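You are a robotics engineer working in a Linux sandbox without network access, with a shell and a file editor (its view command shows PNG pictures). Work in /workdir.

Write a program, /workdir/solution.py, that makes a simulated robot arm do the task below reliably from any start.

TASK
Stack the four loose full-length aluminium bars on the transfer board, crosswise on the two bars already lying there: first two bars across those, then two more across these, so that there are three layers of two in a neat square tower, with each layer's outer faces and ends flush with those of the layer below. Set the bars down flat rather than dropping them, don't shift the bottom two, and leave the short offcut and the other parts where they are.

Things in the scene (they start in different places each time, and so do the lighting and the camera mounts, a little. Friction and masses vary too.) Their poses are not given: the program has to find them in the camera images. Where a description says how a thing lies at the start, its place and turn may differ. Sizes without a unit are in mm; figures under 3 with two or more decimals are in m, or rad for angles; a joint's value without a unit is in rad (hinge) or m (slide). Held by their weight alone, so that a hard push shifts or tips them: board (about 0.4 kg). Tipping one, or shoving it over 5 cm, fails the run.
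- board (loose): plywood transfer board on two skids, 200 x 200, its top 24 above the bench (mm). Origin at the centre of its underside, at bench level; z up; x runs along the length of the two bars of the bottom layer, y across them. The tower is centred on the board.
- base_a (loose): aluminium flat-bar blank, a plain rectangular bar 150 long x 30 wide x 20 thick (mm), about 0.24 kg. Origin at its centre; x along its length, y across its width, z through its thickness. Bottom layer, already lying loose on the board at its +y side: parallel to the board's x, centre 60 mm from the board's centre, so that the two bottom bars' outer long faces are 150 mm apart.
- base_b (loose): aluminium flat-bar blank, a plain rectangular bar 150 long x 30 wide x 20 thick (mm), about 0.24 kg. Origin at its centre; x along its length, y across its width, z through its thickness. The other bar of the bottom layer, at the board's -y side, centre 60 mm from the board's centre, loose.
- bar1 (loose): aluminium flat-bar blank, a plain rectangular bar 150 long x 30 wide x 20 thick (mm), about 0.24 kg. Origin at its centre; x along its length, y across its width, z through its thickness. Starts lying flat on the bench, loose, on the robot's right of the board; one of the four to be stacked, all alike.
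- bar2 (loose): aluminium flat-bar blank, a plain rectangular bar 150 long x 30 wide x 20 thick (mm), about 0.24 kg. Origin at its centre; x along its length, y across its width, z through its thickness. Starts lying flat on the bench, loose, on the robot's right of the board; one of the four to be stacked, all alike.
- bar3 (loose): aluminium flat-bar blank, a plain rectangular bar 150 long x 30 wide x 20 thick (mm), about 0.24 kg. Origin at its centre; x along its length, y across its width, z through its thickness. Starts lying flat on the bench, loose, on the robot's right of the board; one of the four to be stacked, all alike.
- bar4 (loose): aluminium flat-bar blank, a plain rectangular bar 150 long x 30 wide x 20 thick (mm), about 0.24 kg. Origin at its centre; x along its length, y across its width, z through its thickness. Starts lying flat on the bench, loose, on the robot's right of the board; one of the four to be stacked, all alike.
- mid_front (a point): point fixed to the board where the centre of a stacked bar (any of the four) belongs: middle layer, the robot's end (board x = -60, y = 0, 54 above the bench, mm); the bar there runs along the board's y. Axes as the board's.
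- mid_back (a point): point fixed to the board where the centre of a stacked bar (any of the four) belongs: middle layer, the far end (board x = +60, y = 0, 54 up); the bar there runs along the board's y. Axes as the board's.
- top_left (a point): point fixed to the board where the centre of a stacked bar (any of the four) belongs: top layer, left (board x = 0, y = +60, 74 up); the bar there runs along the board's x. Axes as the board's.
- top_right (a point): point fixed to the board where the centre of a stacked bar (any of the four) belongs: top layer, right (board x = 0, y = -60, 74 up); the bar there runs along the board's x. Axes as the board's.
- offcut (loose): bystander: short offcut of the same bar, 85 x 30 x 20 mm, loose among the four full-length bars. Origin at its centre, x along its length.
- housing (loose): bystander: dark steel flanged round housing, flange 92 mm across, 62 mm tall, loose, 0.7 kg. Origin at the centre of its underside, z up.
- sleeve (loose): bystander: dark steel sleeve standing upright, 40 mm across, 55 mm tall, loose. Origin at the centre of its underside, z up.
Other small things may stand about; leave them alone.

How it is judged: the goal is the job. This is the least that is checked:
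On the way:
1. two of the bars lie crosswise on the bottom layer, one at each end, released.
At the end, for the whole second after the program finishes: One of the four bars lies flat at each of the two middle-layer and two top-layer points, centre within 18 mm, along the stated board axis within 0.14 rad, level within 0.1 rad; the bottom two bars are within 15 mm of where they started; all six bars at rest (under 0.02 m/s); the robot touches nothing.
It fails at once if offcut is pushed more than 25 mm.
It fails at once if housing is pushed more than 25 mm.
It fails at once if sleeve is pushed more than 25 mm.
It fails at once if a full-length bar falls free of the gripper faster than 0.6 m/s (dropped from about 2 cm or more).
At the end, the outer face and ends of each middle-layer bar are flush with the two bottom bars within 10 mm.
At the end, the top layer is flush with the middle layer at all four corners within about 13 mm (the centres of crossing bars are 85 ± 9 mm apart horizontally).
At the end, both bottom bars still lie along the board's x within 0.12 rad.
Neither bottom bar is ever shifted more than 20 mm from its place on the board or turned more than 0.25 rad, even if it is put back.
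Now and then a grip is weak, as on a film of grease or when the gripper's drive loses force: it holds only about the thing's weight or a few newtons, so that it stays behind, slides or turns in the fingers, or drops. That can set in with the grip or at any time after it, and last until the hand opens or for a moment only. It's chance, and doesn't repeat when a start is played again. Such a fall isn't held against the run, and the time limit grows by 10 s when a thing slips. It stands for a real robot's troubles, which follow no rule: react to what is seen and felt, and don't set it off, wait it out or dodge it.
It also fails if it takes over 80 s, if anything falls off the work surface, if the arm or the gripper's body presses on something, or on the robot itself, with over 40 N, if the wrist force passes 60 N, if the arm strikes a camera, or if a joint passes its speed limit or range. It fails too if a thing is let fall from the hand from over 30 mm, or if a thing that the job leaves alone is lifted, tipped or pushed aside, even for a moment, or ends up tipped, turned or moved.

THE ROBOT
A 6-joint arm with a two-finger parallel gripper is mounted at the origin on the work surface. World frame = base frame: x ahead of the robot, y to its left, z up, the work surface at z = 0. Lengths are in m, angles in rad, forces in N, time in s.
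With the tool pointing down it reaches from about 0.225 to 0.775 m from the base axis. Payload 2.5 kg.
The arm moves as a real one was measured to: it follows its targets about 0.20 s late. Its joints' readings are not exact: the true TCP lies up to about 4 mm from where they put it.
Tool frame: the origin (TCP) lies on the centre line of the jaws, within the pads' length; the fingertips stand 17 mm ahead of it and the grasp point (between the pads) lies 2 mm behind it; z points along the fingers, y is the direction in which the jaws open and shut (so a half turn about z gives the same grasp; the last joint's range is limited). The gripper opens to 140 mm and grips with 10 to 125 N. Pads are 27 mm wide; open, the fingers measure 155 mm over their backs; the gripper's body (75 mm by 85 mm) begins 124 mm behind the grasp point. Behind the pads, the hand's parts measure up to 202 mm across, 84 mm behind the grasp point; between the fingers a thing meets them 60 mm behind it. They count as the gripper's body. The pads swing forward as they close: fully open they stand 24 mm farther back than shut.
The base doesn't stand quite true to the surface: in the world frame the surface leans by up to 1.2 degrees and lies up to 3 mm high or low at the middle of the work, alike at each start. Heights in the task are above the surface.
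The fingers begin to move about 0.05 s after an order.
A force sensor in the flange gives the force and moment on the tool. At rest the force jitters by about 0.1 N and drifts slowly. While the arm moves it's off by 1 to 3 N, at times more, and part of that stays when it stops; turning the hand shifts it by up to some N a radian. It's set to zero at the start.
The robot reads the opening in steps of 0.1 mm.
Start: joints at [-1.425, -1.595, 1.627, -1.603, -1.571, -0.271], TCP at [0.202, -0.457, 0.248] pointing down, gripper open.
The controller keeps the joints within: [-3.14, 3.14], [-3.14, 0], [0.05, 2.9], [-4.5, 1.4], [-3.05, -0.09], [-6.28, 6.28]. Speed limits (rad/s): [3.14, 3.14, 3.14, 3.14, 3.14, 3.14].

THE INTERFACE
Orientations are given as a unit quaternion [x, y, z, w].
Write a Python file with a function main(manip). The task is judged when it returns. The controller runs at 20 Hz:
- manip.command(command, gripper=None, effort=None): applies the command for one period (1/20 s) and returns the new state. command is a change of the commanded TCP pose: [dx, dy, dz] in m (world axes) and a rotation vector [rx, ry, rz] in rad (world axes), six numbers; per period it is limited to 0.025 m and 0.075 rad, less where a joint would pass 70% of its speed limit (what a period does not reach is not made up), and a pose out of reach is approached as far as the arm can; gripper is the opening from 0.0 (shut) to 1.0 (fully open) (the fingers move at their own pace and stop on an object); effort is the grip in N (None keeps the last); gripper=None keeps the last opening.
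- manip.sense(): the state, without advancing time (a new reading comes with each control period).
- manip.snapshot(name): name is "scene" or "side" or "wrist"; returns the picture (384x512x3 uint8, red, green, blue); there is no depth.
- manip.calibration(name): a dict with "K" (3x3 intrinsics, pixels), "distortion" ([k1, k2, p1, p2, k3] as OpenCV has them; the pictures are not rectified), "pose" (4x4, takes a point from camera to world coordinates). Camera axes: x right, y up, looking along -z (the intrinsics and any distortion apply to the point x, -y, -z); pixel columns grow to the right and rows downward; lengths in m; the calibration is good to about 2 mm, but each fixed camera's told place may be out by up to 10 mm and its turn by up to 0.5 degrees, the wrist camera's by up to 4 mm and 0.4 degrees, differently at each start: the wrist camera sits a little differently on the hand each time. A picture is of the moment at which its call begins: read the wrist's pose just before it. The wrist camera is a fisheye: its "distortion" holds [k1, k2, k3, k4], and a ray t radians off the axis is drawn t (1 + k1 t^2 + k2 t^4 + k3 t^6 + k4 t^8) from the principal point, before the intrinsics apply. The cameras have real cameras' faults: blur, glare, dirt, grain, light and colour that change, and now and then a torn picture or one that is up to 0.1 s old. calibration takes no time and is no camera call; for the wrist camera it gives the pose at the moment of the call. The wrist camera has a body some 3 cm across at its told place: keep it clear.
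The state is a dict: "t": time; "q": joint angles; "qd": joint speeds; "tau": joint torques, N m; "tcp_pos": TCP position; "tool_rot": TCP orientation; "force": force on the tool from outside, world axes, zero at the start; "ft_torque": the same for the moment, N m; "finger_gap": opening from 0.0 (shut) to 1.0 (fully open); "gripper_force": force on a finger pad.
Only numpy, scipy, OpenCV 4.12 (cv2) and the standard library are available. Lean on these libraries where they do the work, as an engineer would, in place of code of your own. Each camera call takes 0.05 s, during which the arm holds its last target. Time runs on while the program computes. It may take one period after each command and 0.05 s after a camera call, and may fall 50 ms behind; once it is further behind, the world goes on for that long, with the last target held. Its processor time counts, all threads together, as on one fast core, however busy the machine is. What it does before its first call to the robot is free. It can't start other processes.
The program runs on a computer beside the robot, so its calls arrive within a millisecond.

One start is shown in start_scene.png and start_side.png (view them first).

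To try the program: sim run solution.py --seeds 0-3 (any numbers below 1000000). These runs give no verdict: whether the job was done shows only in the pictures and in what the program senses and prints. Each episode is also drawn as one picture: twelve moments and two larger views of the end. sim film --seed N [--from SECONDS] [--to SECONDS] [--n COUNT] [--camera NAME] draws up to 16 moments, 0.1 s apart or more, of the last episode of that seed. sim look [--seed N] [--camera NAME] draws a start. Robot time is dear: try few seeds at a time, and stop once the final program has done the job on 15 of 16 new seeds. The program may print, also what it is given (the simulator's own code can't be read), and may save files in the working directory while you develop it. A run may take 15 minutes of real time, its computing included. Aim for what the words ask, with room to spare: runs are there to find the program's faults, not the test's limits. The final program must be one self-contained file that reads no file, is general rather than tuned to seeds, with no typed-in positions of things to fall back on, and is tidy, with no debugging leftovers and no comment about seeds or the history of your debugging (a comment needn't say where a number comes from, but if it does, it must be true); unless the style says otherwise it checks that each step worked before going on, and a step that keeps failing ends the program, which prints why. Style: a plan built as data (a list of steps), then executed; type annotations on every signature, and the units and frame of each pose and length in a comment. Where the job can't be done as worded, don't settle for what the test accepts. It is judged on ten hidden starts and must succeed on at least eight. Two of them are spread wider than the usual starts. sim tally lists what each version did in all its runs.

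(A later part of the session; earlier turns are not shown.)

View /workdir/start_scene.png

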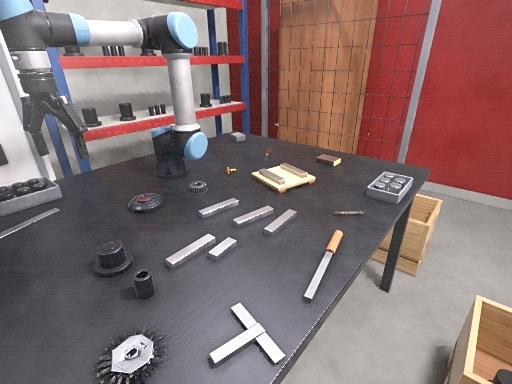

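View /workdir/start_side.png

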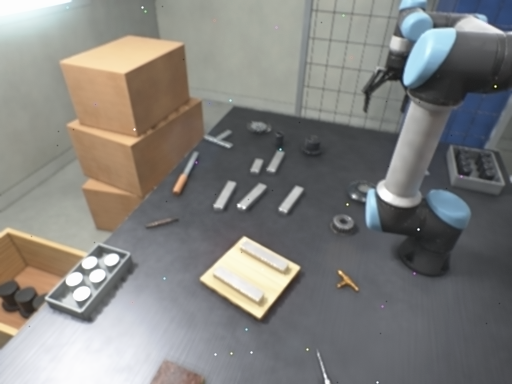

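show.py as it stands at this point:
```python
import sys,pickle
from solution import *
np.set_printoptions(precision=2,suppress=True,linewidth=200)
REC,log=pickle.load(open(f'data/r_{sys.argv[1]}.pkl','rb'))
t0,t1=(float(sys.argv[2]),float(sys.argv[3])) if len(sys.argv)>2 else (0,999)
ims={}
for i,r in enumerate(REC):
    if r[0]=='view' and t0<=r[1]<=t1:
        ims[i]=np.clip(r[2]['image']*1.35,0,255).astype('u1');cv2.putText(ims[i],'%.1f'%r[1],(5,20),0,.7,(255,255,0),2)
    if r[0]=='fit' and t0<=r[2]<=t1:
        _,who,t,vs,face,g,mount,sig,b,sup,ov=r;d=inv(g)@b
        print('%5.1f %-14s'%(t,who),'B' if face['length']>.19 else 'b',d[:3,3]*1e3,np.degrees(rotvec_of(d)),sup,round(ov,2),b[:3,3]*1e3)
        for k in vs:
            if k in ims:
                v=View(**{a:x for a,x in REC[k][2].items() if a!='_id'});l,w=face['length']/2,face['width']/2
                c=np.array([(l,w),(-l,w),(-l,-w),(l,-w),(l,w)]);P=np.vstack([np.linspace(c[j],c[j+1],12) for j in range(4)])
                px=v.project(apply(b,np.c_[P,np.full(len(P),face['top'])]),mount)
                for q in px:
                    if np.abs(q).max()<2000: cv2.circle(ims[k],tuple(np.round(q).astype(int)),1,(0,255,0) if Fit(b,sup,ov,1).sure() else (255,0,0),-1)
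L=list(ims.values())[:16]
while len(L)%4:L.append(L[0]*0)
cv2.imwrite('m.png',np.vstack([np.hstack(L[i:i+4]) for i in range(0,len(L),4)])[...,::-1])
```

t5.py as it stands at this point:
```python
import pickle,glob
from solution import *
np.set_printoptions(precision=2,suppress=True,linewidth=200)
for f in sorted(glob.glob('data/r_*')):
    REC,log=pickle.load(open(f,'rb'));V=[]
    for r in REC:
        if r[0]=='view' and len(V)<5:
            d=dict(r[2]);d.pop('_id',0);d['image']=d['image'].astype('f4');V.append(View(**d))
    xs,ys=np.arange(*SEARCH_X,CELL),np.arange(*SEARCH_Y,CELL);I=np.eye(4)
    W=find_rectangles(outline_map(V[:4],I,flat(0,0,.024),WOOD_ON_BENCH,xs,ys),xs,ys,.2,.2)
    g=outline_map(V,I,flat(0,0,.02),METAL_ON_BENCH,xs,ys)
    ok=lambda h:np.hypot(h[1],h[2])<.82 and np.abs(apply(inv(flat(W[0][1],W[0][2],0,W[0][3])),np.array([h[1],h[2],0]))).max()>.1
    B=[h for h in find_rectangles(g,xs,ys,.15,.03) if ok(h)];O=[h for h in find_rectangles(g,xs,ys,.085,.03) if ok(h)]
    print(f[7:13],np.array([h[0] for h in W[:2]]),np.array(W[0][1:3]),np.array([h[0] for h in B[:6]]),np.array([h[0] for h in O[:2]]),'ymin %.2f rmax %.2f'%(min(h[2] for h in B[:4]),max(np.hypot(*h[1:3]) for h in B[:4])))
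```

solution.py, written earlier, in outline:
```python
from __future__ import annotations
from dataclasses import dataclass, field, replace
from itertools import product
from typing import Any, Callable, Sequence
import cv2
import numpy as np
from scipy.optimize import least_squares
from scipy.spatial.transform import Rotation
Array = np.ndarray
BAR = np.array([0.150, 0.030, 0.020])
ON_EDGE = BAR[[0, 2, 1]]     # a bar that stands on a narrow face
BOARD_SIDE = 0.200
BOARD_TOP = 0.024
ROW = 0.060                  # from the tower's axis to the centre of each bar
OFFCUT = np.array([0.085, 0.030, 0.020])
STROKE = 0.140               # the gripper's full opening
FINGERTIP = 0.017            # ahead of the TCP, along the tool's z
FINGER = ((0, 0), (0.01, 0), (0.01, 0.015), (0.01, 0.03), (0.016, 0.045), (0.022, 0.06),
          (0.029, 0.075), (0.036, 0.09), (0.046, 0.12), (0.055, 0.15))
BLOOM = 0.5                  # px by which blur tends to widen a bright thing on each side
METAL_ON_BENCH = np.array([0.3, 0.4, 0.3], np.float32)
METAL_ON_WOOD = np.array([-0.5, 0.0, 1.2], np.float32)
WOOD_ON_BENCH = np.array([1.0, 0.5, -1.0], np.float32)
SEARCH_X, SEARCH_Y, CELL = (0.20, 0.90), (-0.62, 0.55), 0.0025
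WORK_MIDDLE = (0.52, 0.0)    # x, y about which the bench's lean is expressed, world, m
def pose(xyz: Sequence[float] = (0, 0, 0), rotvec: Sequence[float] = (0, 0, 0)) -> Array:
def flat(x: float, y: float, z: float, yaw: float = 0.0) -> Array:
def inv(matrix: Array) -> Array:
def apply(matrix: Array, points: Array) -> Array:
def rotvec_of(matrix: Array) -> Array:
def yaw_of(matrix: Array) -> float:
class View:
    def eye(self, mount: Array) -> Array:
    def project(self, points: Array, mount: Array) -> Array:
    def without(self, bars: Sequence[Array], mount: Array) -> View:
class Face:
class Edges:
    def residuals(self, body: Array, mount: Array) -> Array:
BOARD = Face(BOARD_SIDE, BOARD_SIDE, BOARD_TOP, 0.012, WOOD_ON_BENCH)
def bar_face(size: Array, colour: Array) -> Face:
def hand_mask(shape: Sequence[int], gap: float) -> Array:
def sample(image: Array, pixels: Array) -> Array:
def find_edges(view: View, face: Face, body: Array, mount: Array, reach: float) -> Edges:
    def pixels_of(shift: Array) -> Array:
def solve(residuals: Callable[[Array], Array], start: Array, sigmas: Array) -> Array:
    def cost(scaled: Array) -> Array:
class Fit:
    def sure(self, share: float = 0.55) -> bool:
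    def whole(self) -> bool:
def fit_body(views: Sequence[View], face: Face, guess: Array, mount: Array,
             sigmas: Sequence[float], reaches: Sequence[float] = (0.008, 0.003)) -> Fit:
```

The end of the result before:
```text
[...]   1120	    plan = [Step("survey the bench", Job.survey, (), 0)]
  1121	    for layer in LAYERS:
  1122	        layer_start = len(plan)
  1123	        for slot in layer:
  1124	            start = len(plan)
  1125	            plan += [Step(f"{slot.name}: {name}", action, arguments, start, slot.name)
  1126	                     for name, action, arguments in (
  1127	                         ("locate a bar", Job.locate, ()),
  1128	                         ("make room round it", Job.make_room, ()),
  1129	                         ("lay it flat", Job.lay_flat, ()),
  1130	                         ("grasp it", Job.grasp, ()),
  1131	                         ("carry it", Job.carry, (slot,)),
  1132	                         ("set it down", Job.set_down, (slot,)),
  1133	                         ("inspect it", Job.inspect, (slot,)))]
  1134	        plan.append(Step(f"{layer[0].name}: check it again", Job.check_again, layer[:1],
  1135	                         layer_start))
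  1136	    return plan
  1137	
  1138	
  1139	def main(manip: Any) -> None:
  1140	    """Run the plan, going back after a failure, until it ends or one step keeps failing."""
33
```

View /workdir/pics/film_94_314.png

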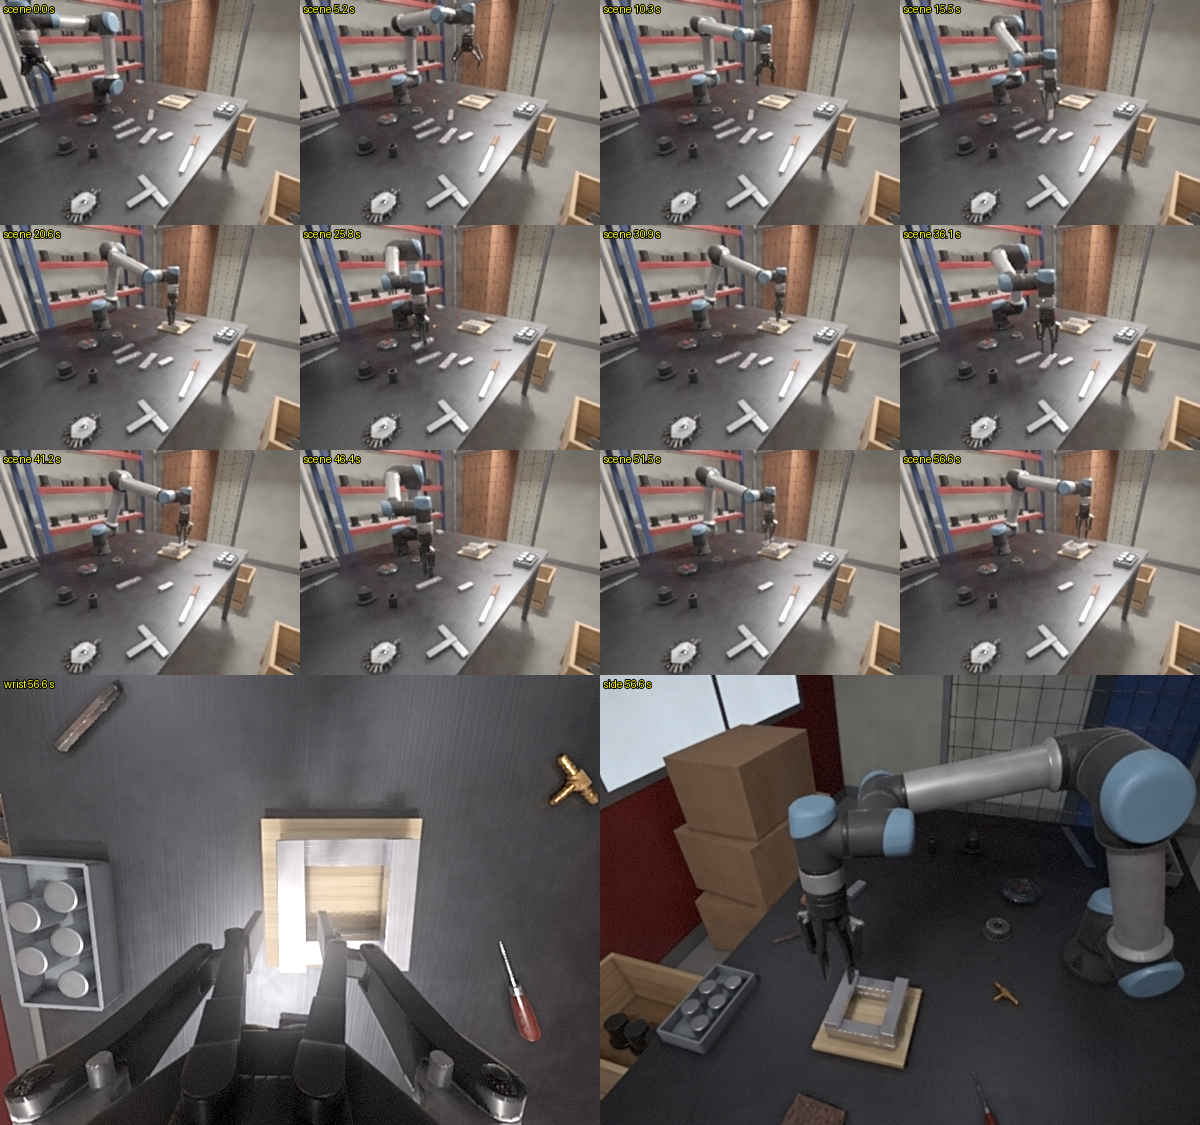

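```bash
cd /workdir; cp solution.py v23.py; ls -t data > /tmp/before; cat solution.py devhook.py > dev.py; cat >> dev.py <<'E'
build_plan_=build_plan
def build_plan(): return build_plan_()[:1]
E
sim run dev.py --seeds 314,307,315 2>&1 | tail -40
```

```text
seed 314: ran (11.17 s, 2.17 s of it while the program computed)
  peaks (forces smoothed over 0.04 s; joint_speed as a share of its limit): {'wrist_N': 1.6, 'joint_speed': 0.41}
  printed:
    The tower is finished at 7.8 s.
    id 112369
seed 307: ran (30.57 s, 4.78 s of it while the program computed)
  peaks (forces smoothed over 0.04 s; joint_speed as a share of its limit): {'wrist_N': 1.76, 'joint_speed': 0.43}
  printed:
    8.4 s, survey the bench: only 3 loose bars are to be seen
    18.6 s, survey the bench: only 3 loose bars are to be seen
    The tower is finished at 27.6 s.
    id 111356
seed 315: ran (12.27 s, 3.12 s of it while the program computed)
  peaks (forces smoothed over 0.04 s; joint_speed as a share of its limit): {'wrist_N': 1.6, 'joint_speed': 0.41}
  printed:
    The tower is finished at 8.1 s.
    id 112633
seed 307 drawn, picture: /workdir/pics/film_97_307.png
seed 314 drawn, picture: /workdir/pics/film_97_314.png
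seed 315 drawn, picture: /workdir/pics/film_97_315.png
3 run
```

```bash
cd /workdir; python show.py 112369 0 20; cp m.png m314.png; python show.py 111356 0 40; cp m.png m307.png; python t5.py
```

View /workdir/m314.png

View /workdir/m307.png

```text
  9.7 <genexpr>      B [ 0.    0.   -0.01] [ 0.01 -0.   -0.  ] [1. 1. 1. 1.] 1.0 [498.08 338.74   5.08]
  9.7 <genexpr>      b [ 0.02 -0.11  0.15] [0.   0.   0.03] [1. 1. 1. 1.] 1.0 [ 642.26 -164.83    9.56]
  9.7 <genexpr>      b [ 0.02 -0.2   0.1 ] [-0.  0. -0.] [1. 1. 1. 0.] 1.0 [ 442.66 -156.86   11.68]
  9.8 <genexpr>      b [ 0.01 -0.   -0.07] [0.   0.   0.01] [1. 1. 1. 1.] 1.0 [ 539.21 -205.86   10.09]
  9.8 <genexpr>      b [-0.07  0.19  0.16] [ 0.   -0.   -0.01] [1. 1. 1. 0.] 1.0 [490.82  42.95  12.88]
  9.8 fit_bar        b [-1.37 -0.    0.04] [0.   0.   0.04] [0.   1.   0.33 0.  ] 0.4 [493.17 398.24  39.68]
  9.8 fit_bar        b [ 1.46 -0.42 -0.45] [0.  0.  0.3] [1. 1. 0. 1.] 1.0 [503.82 278.26  38.08]
  9.8 fit_bar        b [-0.56  0.45 -0.16] [-0.    0.    0.27] [1.   0.   0.67 0.  ] 0.91 [558.72 342.95  38.33]
  9.8 fit_bar        b [ 0.27  0.43 -0.07] [0.   0.   1.36] [1.   0.   0.   0.55] 0.74 [439.01 334.31  39.61]
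  9.9 fit_bar        b [ 0.28  0.32 -0.25] [0.   0.01 1.56] [1.   0.33 0.   0.5 ] 0.74 [438.9  334.29  39.43]
  9.9 fit_bar        b [-0.51 -0.18 -0.69] [-0.    0.01  1.06] [1.   0.   0.67 0.  ] 0.91 [558.09 342.87  37.8 ]
 29.1 <genexpr>      B [-0.03 -0.01 -0.45] [ 0.05  0.03 -0.  ] [1. 1. 1. 1.] 1.0 [466.59 143.06   0.89]
 29.1 <genexpr>      b [-0.12  0.03 -0.24] [ 0.   -0.    0.03] [1. 1. 1. 1.] 1.0 [ 380.21 -303.1     7.8 ]
 29.1 <genexpr>      b [-0.02  0.07 -0.25] [-0.   -0.01 -0.03] [1. 1. 1. 1.] 1.0 [ 481.51 -264.68    7.28]
 29.2 <genexpr>      b [0.3  0.05 1.54] [-0.01  0.01  0.03] [1. 1. 1. 1.] 1.0 [488.41 -86.26  10.62]
 29.2 <genexpr>      b [0.   0.09 0.07] [0.   0.01 0.  ] [1.   1.   1.   0.99] 1.0 [645.84 -63.24   8.03]
 29.2 fit_bar        b [-0.82 -1.04 -0.39] [-0.    0.    0.58] [0.62 1.   1.   0.  ] 0.91 [443.3  196.81  35.64]
 29.2 fit_bar        b [-1.24 -1.81  0.22] [0.   0.   0.53] [0.67 1.   0.85 0.91] 0.82 [489.71  85.31  34.85]
 29.2 fit_bar        b [ 0.95 -1.36 -0.21] [-0.   -0.    0.05] [1.   1.   0.23 0.  ] 0.45 [521.32 164.62  34.86]
 29.2 fit_bar        b [ 2.06 -0.68 -0.22] [ 0.   -0.   -0.12] [1.   1.   0.   0.33] 0.47 [411.76 117.36  35.35]
 29.2 fit_bar        b [-1.31 -1.89  0.73] [0.   0.02 0.59] [0.67 1.   0.85 0.91] 0.82 [489.68  85.21  35.35]
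 29.2 fit_bar        b [-0.82 -0.99 -0.92] [-0.    0.02  0.62] [0.62 1.   1.   0.  ] 0.91 [443.28 196.86  35.11]
109662 [0.66] [0.46 0.26] [0.87 0.85 0.83 0.82 0.26 0.21] [0.89 0.45] ymin -0.35 rmax 0.68
109727 [0.81] [0.58 0.31] [0.86 0.86 0.81 0.77 0.22 0.2 ] [0.87 0.41] ymin -0.20 rmax 0.60
109762 [0.42] [0.4  0.32] [0.88 0.88 0.85 0.83] [0.88 0.42] ymin -0.33 rmax 0.68
110363 [0.69] [0.52 0.34] [0.86 0.86 0.84 0.83 0.22 0.22] [0.8  0.54] ymin -0.23 rmax 0.71
110374 [0.39] [0.48 0.11] [0.79 0.78 0.76 0.73 0.22 0.22] [0.81 0.38] ymin -0.33 rmax 0.69
110414 [0.73 0.21] [0.5  0.24] [0.87 0.77 0.69 0.58 0.26] [0.61 0.46] ymin -0.30 rmax 0.67
110629 [0.6] [0.53 0.34] [0.87 0.85 0.85 0.84 0.25] [0.86 0.42] ymin -0.26 rmax 0.70
110638 [0.57] [0.49 0.37] [0.89 0.86 0.78 0.61] [0.67 0.45] ymin -0.38 rmax 0.71
110672 [0.81] [0.59 0.2 ] [0.88 0.85 0.83 0.82 0.24] [0.86 0.41] ymin -0.29 rmax 0.69
110796 [0.73] [0.47 0.31] [0.85 0.84 0.84 0.81 0.24] [0.87 0.43] ymin -0.36 rmax 0.71
110863 [0.76] [0.59 0.29] [0.85 0.83 0.71 0.7 ] [0.87 0.42] ymin -0.25 rmax 0.61
110946 [0.31] [0.4  0.35] [0.87 0.84 0.82 0.66 0.21 0.21] [0.87 0.41] ymin -0.18 rmax 0.69
111187 [0.81] [0.61 0.25] [0.84 0.84 0.8  0.79 0.23 0.21] [0.82 0.44] ymin -0.20 rmax 0.65
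111356 [0.57] [0.46 0.14] [0.85 0.76 0.49 0.42 0.22] [0.47 0.45] ymin -0.31 rmax 0.64
111495 [0.74] [0.48 0.25] [0.89 0.89 0.88 0.77 0.27 0.24] [0.87 0.42] ymin -0.31 rmax 0.69
111622 [0.72] [0.58 0.29] [0.87 0.86 0.82 0.81 0.22] [0.8  0.45] ymin -0.32 rmax 0.68
111856 [0.75] [0.51 0.09] [0.89 0.87 0.84 0.79 0.21 0.2 ] [0.84 0.44] ymin -0.37 rmax 0.62
111934 [0.81] [0.53 0.31] [0.89 0.87 0.87 0.77 0.24] [0.85 0.41] ymin -0.38 rmax 0.65
112120 [0.52 0.21] [0.48 0.32] [0.89 0.86 0.85 0.82 0.28] [0.88 0.49] ymin -0.39 rmax 0.70
112164 [0.71] [0.52 0.33] [0.84 0.82 0.79 0.76 0.26] [0.86 0.4 ] ymin -0.17 rmax 0.70
112217 [0.83] [0.48 0.24] [0.89 0.89 0.88 0.87 0.21] [0.89 0.44] ymin -0.22 rmax 0.63
112369 [0.24] [0.5  0.34] [0.75 0.71 0.67 0.67 0.23 0.21] [0.84 0.36] ymin -0.21 rmax 0.66
112590 [0.76] [0.6  0.18] [0.88 0.82 0.81 0.77 0.24] [0.83 0.43] ymin -0.34 rmax 0.68
112633 [0.68] [0.45 0.28] [0.89 0.84 0.83 0.8  0.25] [0.86 0.4 ] ymin -0.34 rmax 0.69
112899 [0.76] [0.51 0.27] [0.85 0.83 0.79 0.71 0.3  0.23] [0.75 0.42] ymin -0.31 rmax 0.64
113147 [0.86] [0.57 0.17] [0.88 0.86 0.85 0.85 0.22 0.2 ] [0.82 0.42] ymin -0.38 rmax 0.71
113905 [0.8] [0.42 0.25] [0.88 0.87 0.87 0.86 0.23 0.23] [0.85 0.46] ymin -0.37 rmax 0.66
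113982 [0.56] [0.41 0.33] [0.78 0.6  0.58 0.57] [0.59 0.4 ] ymin -0.33 rmax 0.67
```

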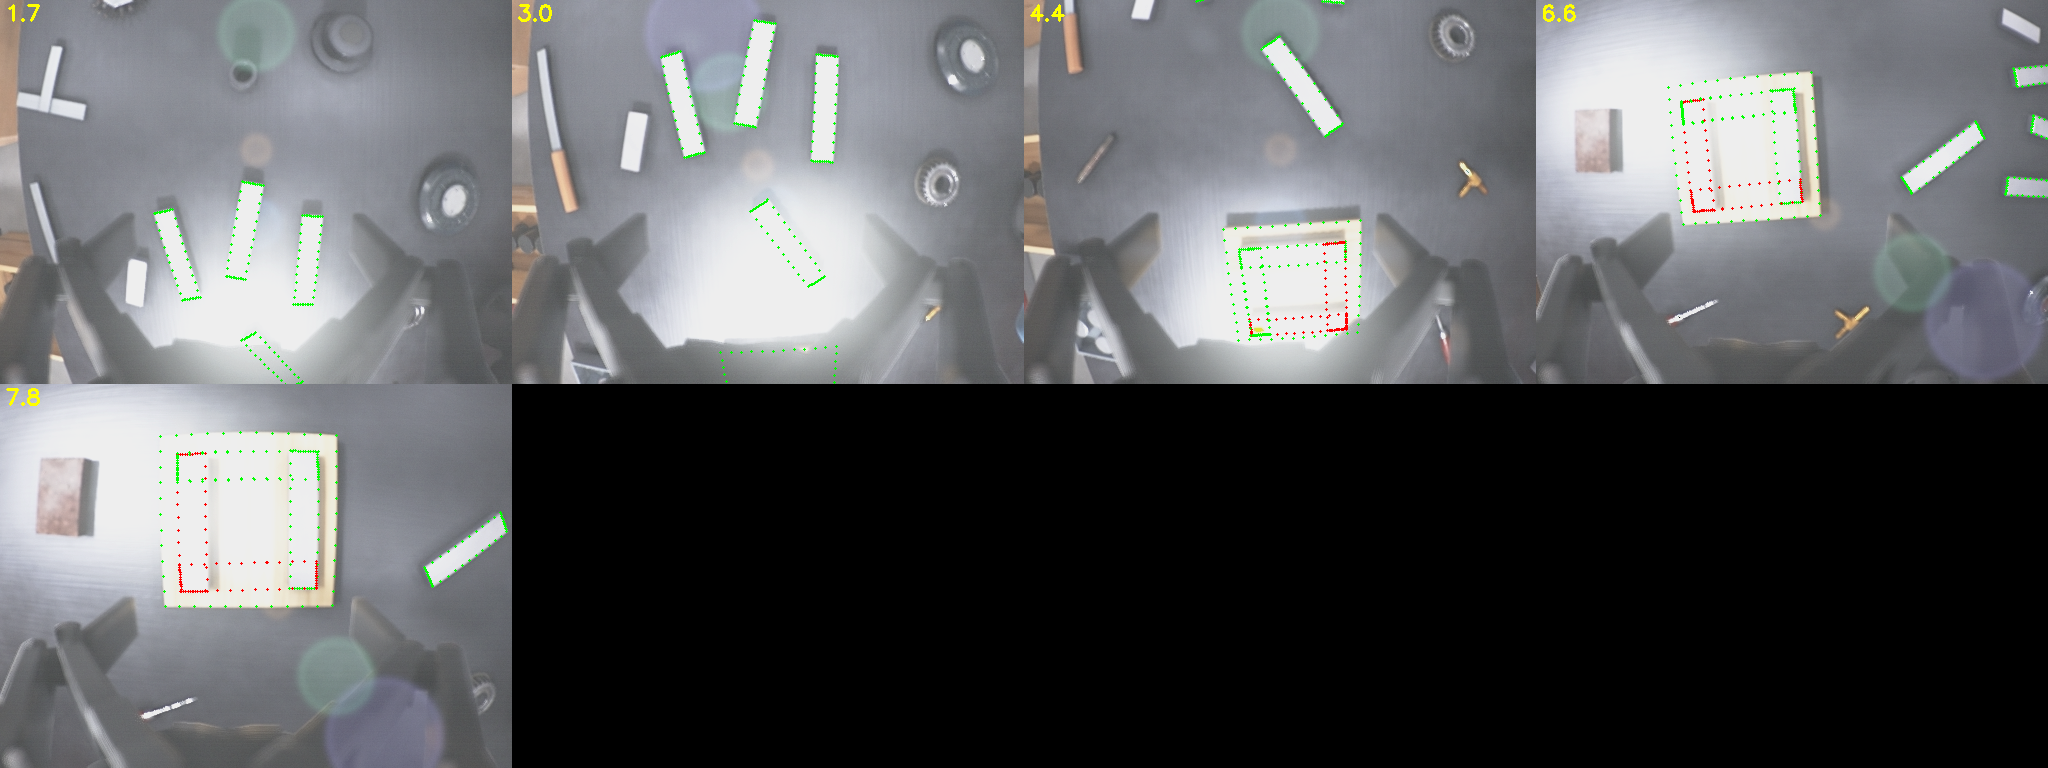

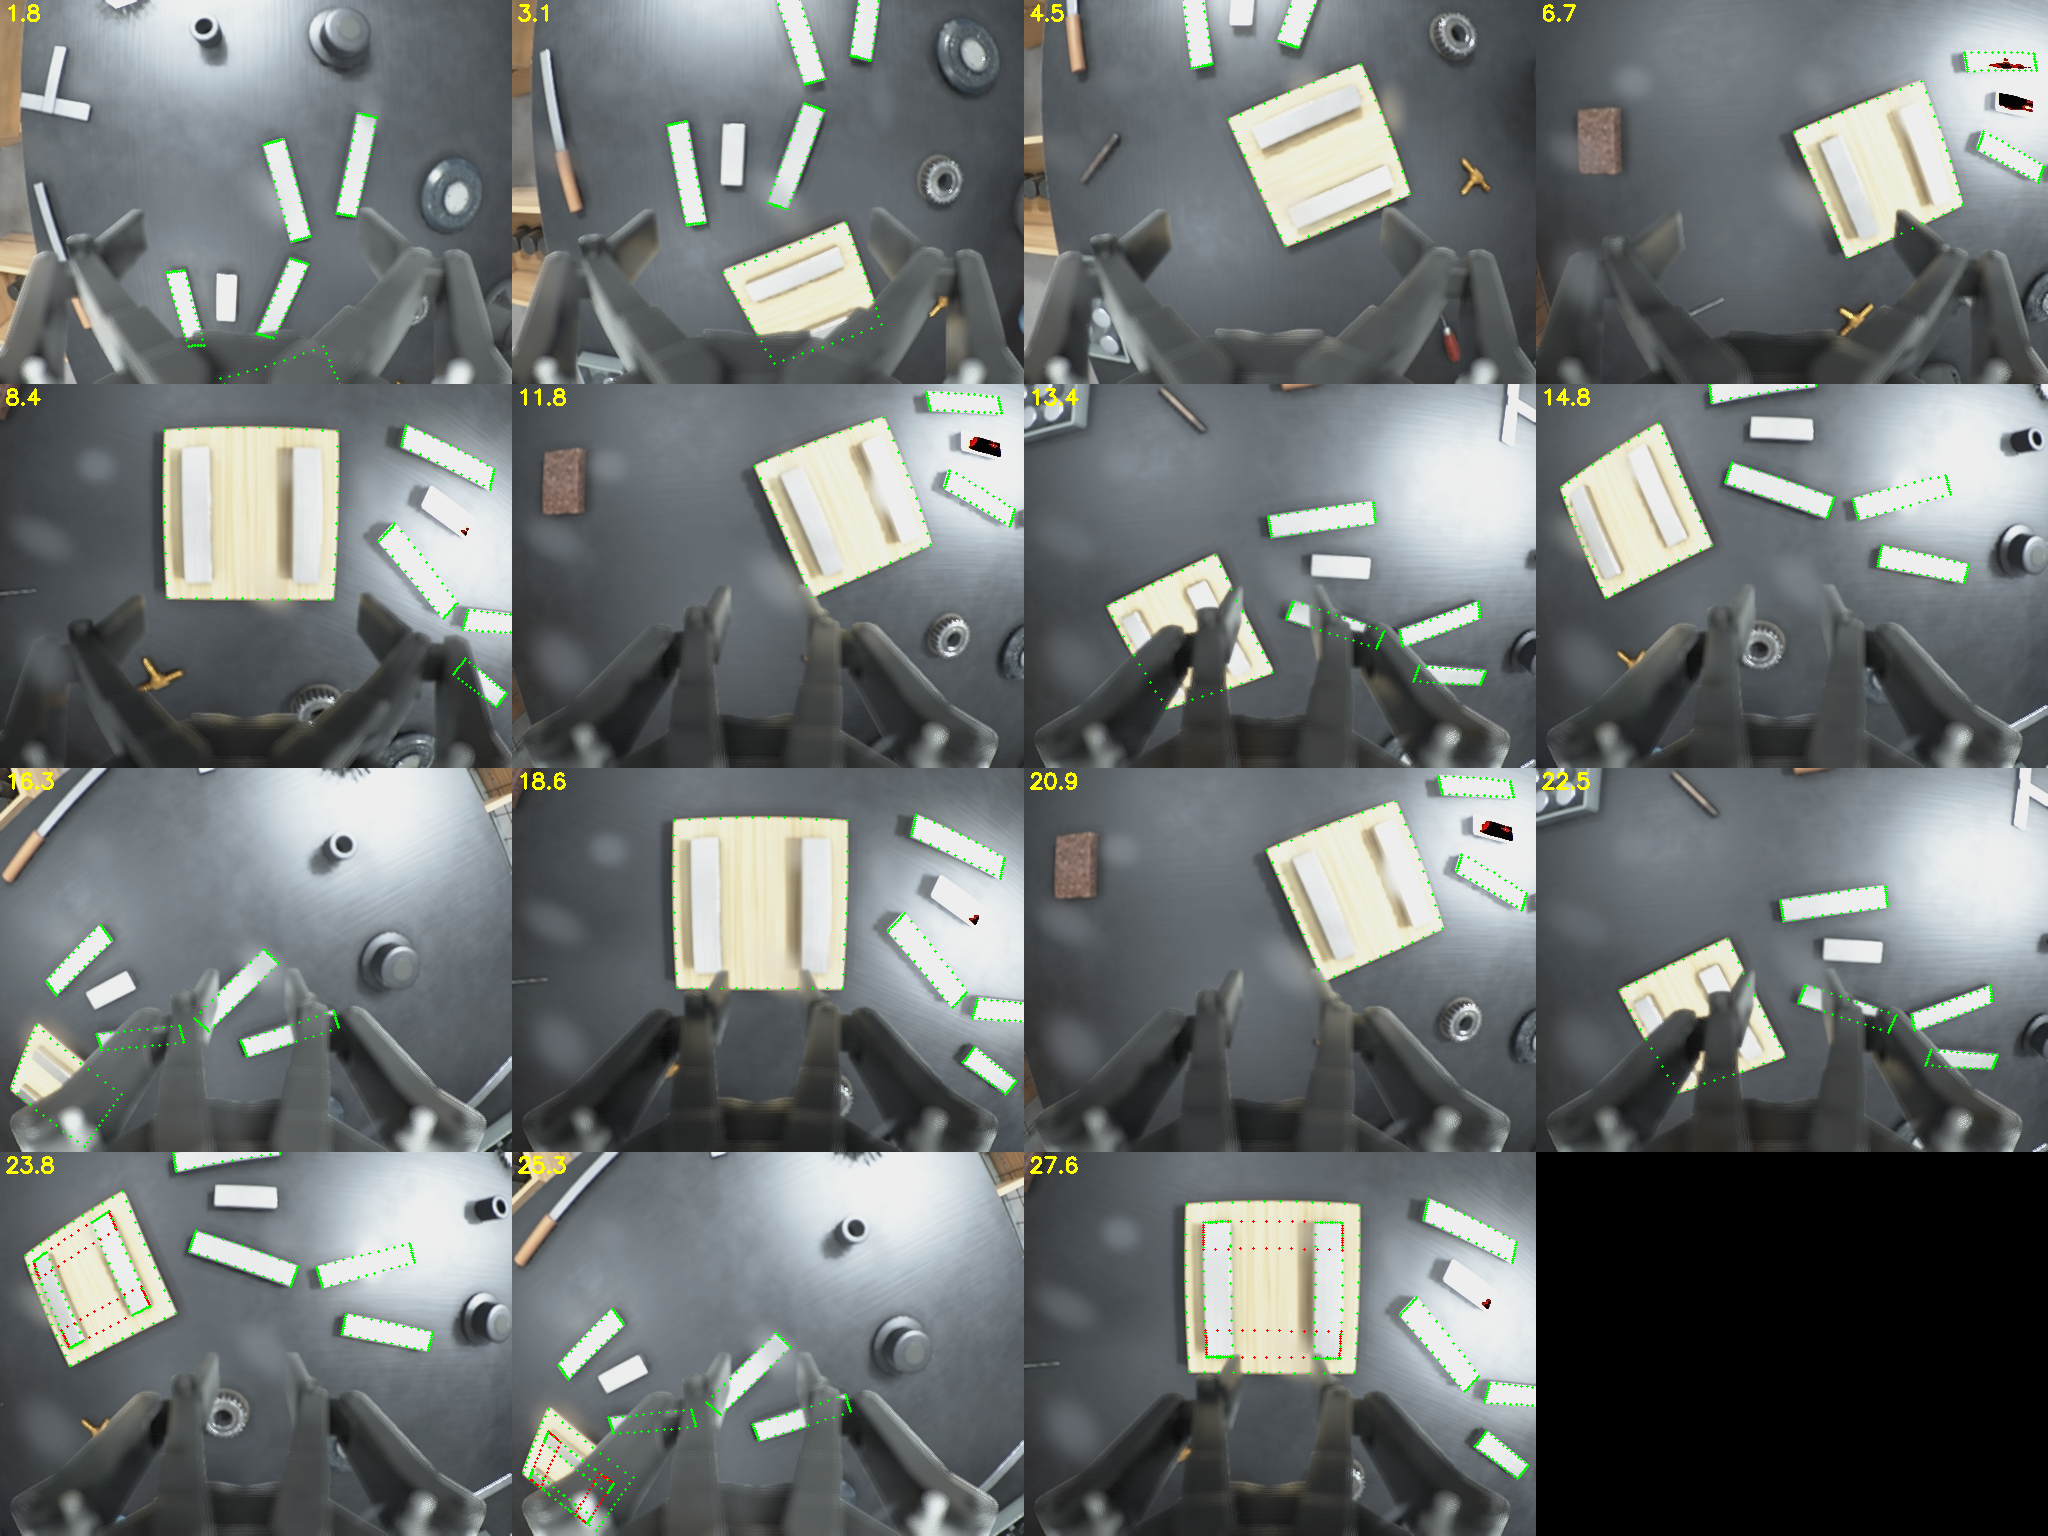

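```bash
cd /workdir; cat > t6.py <<'E'
import pickle,glob,time
from solution import *
np.set_printoptions(precision=2,suppress=True,linewidth=220)
out=[]
for f in sorted(glob.glob('data/r_*')):
    REC,log=pickle.load(open(f,'rb'));V=[]
    for r in REC:
        if r[0]=='view' and len(V)<5:
            d=dict(r[2]);d.pop('_id',0);d['image']=d['image'].astype('f4');V.append(View(**d))
    xs,ys=np.arange(*SEARCH_X,CELL),np.arange(*SEARCH_Y,CELL);I=np.eye(4)
    j=Job(None,views=V[:4]);b=j.find_board(xs,ys);j.views=V
    b=j.find_board(*(np.arange(at - 0.25, at + 0.25, CELL) for at in b[:2, 3]))
    ok=lambda h:np.hypot(h[1],h[2])<.82 and np.abs(apply(inv(b),np.array([h[1],h[2],0]))).max()>.1
    def det(m,bench):
        g=outline_map(V,m,bench@flat(0,0,.02),METAL_ON_BENCH,xs,ys)
        return [h for h in find_rectangles(g,xs,ys,.15,.03) if ok(h)],[h for h in find_rectangles(g,xs,ys,.085,.03) if ok(h)]
    B,O=det(I,I);bars=[flat(h[1],h[2],.01,h[3]) for h in B if h[0]>.45][:4]
    m,bench,bodies=calibrate(V,list(zip([BOARD]+[bar_face(BAR,METAL_ON_BENCH)]*4,[b,*bars])))
    B2,O2=det(m,bench)
    print(f[7:13],np.array([h[0] for h in B[:5]]),np.array([h[0] for h in O[:2]]),'->',np.array([h[0] for h in B2[:5]]),np.array([h[0] for h in O2[:2]]),m[:3,3]*1e3,'yaw %.2f'%yaw_of(bodies[0]))
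    out.append((f[7:13],V,m,bench,bodies))
pickle.dump(out,open('surveys.pkl','wb'))
E
python t6.py
cat > t7.py <<'E'
import pickle
from solution import *
np.set_printoptions(precision=1,suppress=True,linewidth=220)
def yel(V,m,board):
    P=np.array(list(product(np.linspace(-.02,.02,7),(-.007,0,.007),(0.01,))))
    res=[]
    for v in V:
        row=[]
        for q in range(4):
            px=v.project(apply(board@flat(0,0,0,q*np.pi/2)@BOTTOM[0].place,P),m)[None]
            row.append((sample(v.image,px)@np.array([.5,.5,-1])).mean() if sample(v.free,px).min()>0 else np.nan)
        res.append(row)
    return np.array(res)
for k,V,m,bench,bodies in pickle.load(open('surveys.pkl','rb')):
    y=yel(V,m,bodies[0]);d=(y[:,1]+y[:,3]-y[:,0]-y[:,2])/2
    print(k,'%.2f'%yaw_of(bodies[0]),d,y[-1])
E
python t7.py
```

```text
109662 [0.87 0.85 0.83 0.82 0.26] [0.89 0.45] -> [0.87 0.85 0.83 0.83 0.26] [0.89 0.45] [ 0.68 -1.38  0.09] yaw -0.28
109727 [0.86 0.86 0.81 0.77 0.22] [0.87 0.41] -> [0.86 0.85 0.81 0.77 0.22] [0.86 0.41] [ 1.02 -0.12  1.15] yaw -0.04
109762 [0.88 0.88 0.85 0.83] [0.88 0.42] -> [0.89 0.88 0.88 0.88] [0.85 0.45] [ 0.08 -4.08 -1.36] yaw -0.48
110363 [0.86 0.86 0.84 0.83 0.22] [0.8  0.54] -> [0.89 0.87 0.86 0.85 0.24] [0.83 0.56] [ 0.49 -0.29  0.33] yaw -0.42
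110374 [0.79 0.78 0.76 0.73 0.22] [0.81 0.38] -> [0.82 0.81 0.77 0.76 0.21] [0.8  0.39] [-2.19 -2.29 -0.19] yaw -0.49
110414 [0.87 0.77 0.69 0.58 0.26] [0.61 0.46] -> [0.87 0.77 0.74 0.62 0.26] [0.65 0.45] [ 3.69 -1.82  0.95] yaw -0.46
110629 [0.87 0.85 0.85 0.84 0.25] [0.86 0.42] -> [0.89 0.88 0.87 0.87 0.26] [0.87 0.43] [-0.32 -1.06  0.97] yaw -0.13
110638 [0.89 0.86 0.78 0.61] [0.67 0.45] -> [0.88 0.88 0.85 0.74 0.22] [0.87 0.44] [-2.01  0.75  0.44] yaw 0.00
110672 [0.88 0.85 0.83 0.82 0.24] [0.86 0.41] -> [0.89 0.89 0.88 0.87 0.24] [0.88 0.43] [ 2.11 -2.09 -1.66] yaw -0.36
110796 [0.85 0.84 0.84 0.81 0.24] [0.87 0.43] -> [0.86 0.85 0.85 0.84 0.24] [0.87 0.44] [ 2.88 -2.26 -0.14] yaw 0.44
110863 [0.85 0.83 0.71 0.7 ] [0.87 0.42] -> [0.88 0.87 0.79 0.73] [0.87 0.44] [-0.18  0.59  1.15] yaw 0.27
110946 [0.87 0.84 0.82 0.66 0.21] [0.87 0.41] -> [0.85 0.84 0.84 0.62 0.22] [0.88 0.42] [ 1.44 -0.09  1.81] yaw -0.33
111187 [0.84 0.84 0.8  0.79 0.23] [0.82 0.44] -> [0.87 0.87 0.85 0.83 0.25] [0.86 0.46] [-0.02  2.27  0.18] yaw -0.22
111356 [0.85 0.76 0.49 0.42 0.22] [0.47 0.45] -> [0.85 0.84 0.74 0.69 0.23] [0.56 0.47] [-2.43  0.13 -0.06] yaw 0.40
111495 [0.89 0.89 0.88 0.77 0.27] [0.87 0.42] -> [0.9  0.89 0.88 0.77 0.27] [0.87 0.42] [-0.34 -1.46  0.29] yaw 0.02
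111622 [0.87 0.86 0.82 0.81 0.22] [0.8  0.45] -> [0.87 0.86 0.84 0.83 0.23] [0.84 0.46] [ 0.3  -3.45  0.16] yaw -0.42
111856 [0.89 0.87 0.84 0.79 0.21] [0.84 0.44] -> [0.89 0.86 0.86 0.83 0.22] [0.86 0.45] [0.22 1.92 1.56] yaw -0.14
111934 [0.89 0.87 0.87 0.77 0.24] [0.85 0.41] -> [0.89 0.89 0.88 0.81 0.26] [0.88 0.42] [ 1.26 -0.48 -1.53] yaw -0.42
112120 [0.89 0.86 0.85 0.82 0.28] [0.88 0.49] -> [0.88 0.84 0.84 0.83 0.28] [0.89 0.48] [-0.19 -1.39  0.12] yaw 0.36
112164 [0.84 0.82 0.79 0.76 0.26] [0.86 0.4 ] -> [0.85 0.85 0.8  0.78 0.25] [0.87 0.4 ] [ 1.05 -2.95 -0.58] yaw -0.41
112217 [0.89 0.89 0.88 0.87 0.21] [0.89 0.44] -> [0.9  0.89 0.86 0.86 0.21] [0.89 0.44] [-0.26 -0.5   0.9 ] yaw 0.08
112369 [0.75 0.71 0.67 0.67 0.23] [0.84 0.36] -> [0.74 0.71 0.69 0.67 0.24] [0.85 0.36] [ 0.07 -0.01  1.47] yaw 0.07
112590 [0.88 0.82 0.81 0.77 0.24] [0.83 0.43] -> [0.88 0.88 0.86 0.85 0.26] [0.87 0.47] [-0.93 -0.85  1.44] yaw -0.24
112633 [0.89 0.84 0.83 0.8  0.25] [0.86 0.4 ] -> [0.88 0.85 0.83 0.79 0.26] [0.88 0.4 ] [-0.72 -2.97 -0.49] yaw 0.23
112899 [0.85 0.83 0.79 0.71 0.3 ] [0.75 0.42] -> [0.88 0.87 0.79 0.78 0.3 ] [0.82 0.42] [ 1.55 -3.87  0.26] yaw -0.16
113147 [0.88 0.86 0.85 0.85 0.22] [0.82 0.42] -> [0.88 0.86 0.86 0.85 0.21] [0.81 0.42] [ 2.93 -2.22  0.02] yaw -0.45
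113905 [0.88 0.87 0.87 0.86 0.23] [0.85 0.46] -> [0.9  0.87 0.86 0.85 0.24] [0.89 0.46] [ 1.28 -2.08 -0.34] yaw 0.29
113982 [0.78 0.6  0.58 0.57] [0.59 0.4 ] -> [0.77 0.59 0.56 0.51] [0.63 0.4 ] [-0.52 -1.09 -0.03] yaw 0.40
109662 -0.28 [ nan  nan  nan 17.  19.7] [ -6.1  14.1 -10.    9.3]
109727 -0.04 [ nan  nan 25.6 28.6 30.5] [ 0.  30.5 -1.8 28.7]
109762 -0.48 [ nan  nan  nan 36.8 37.6] [-3.5 33.7 -2.1 35.9]
110363 -0.42 [ nan  nan 36.1 33.2 37.2] [ 5.5 42.9  6.4 43.5]
110374 -0.49 [nan nan 0.  nan 1.4] [0.  0.7 0.  2.1]
110414 -0.46 [ nan  nan 28.7 35.  20.2] [-1.3 16.1 -9.3 13.7]
110629 -0.13 [ nan  nan  nan 25.  27.5] [-5.  22.1 -4.3 23.6]
110638 0.00 [ nan  nan  nan 14.6 15.9] [-1.3 15.7 -2.1 12.6]
110672 -0.36 [ nan  nan 39.1 41.  39.7] [-6.7 31.3 -6.9 34.5]
110796 0.44 [ nan  nan 39.3 33.8 34.5] [-3.4 31.  -6.4 28.1]
110863 0.27 [ nan  nan 24.1 23.6 28.6] [-0.  21.7 -3.3 32.3]
110946 -0.33 [ nan  nan  nan  nan 37.8] [-1.7 35.2 -4.2 34.4]
111187 -0.22 [ nan  nan  nan 41.9 38.9] [-2.1 35.8 -3.8 36.2]
111356 0.40 [ nan  nan 16.7  nan 23.9] [-1.7 22.5 -1.2 22.4]
111495 0.02 [ nan  nan 30.7 31.1 34.7] [-7.5 27.  -5.9 29. ]
111622 -0.42 [ nan  nan 25.5 27.8 25.8] [ 0.8 21.9 -1.1 29.3]
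111856 -0.14 [ nan 40.  39.5  nan 39.1] [ 4.4 47.7 14.1 48.9]
111934 -0.42 [ nan  nan 37.9 38.7 38.1] [-1.9 37.2 -1.6 35.5]
112120 0.36 [ nan  nan 25.1 23.9 26.8] [-5.8 22.7 -5.1 20. ]
112164 -0.41 [ nan  nan 22.8 27.4 36.3] [ 0.6 38.4  4.2 39.2]
112217 0.08 [ nan  nan 31.  31.  29.6] [-3.2 29.9 -4.  22.2]
112369 0.07 [nan nan 1.3 1.9 2. ] [ 0.   2.8 -0.5  0.6]
112590 -0.24 [ nan  nan 24.  27.8 29.2] [ 0.  23.5 -6.9 27.9]
112633 0.23 [ nan  nan  nan 32.  32.9] [-7.9 27.1 -4.2 26.6]
112899 -0.16 [ nan  nan 37.1 39.8 35.7] [-7.3 29.7 -4.6 29.8]
113147 -0.45 [ nan  nan 32.9 33.2 39.5] [-8.9 33.1 -6.1 31. ]
113905 0.29 [ nan  nan  nan 23.9 22.4] [-3.1 21.3 -1.1 19.4]
113982 0.40 [nan nan nan 7.8 7.4] [-0.   7.5  0.   7.2]
```

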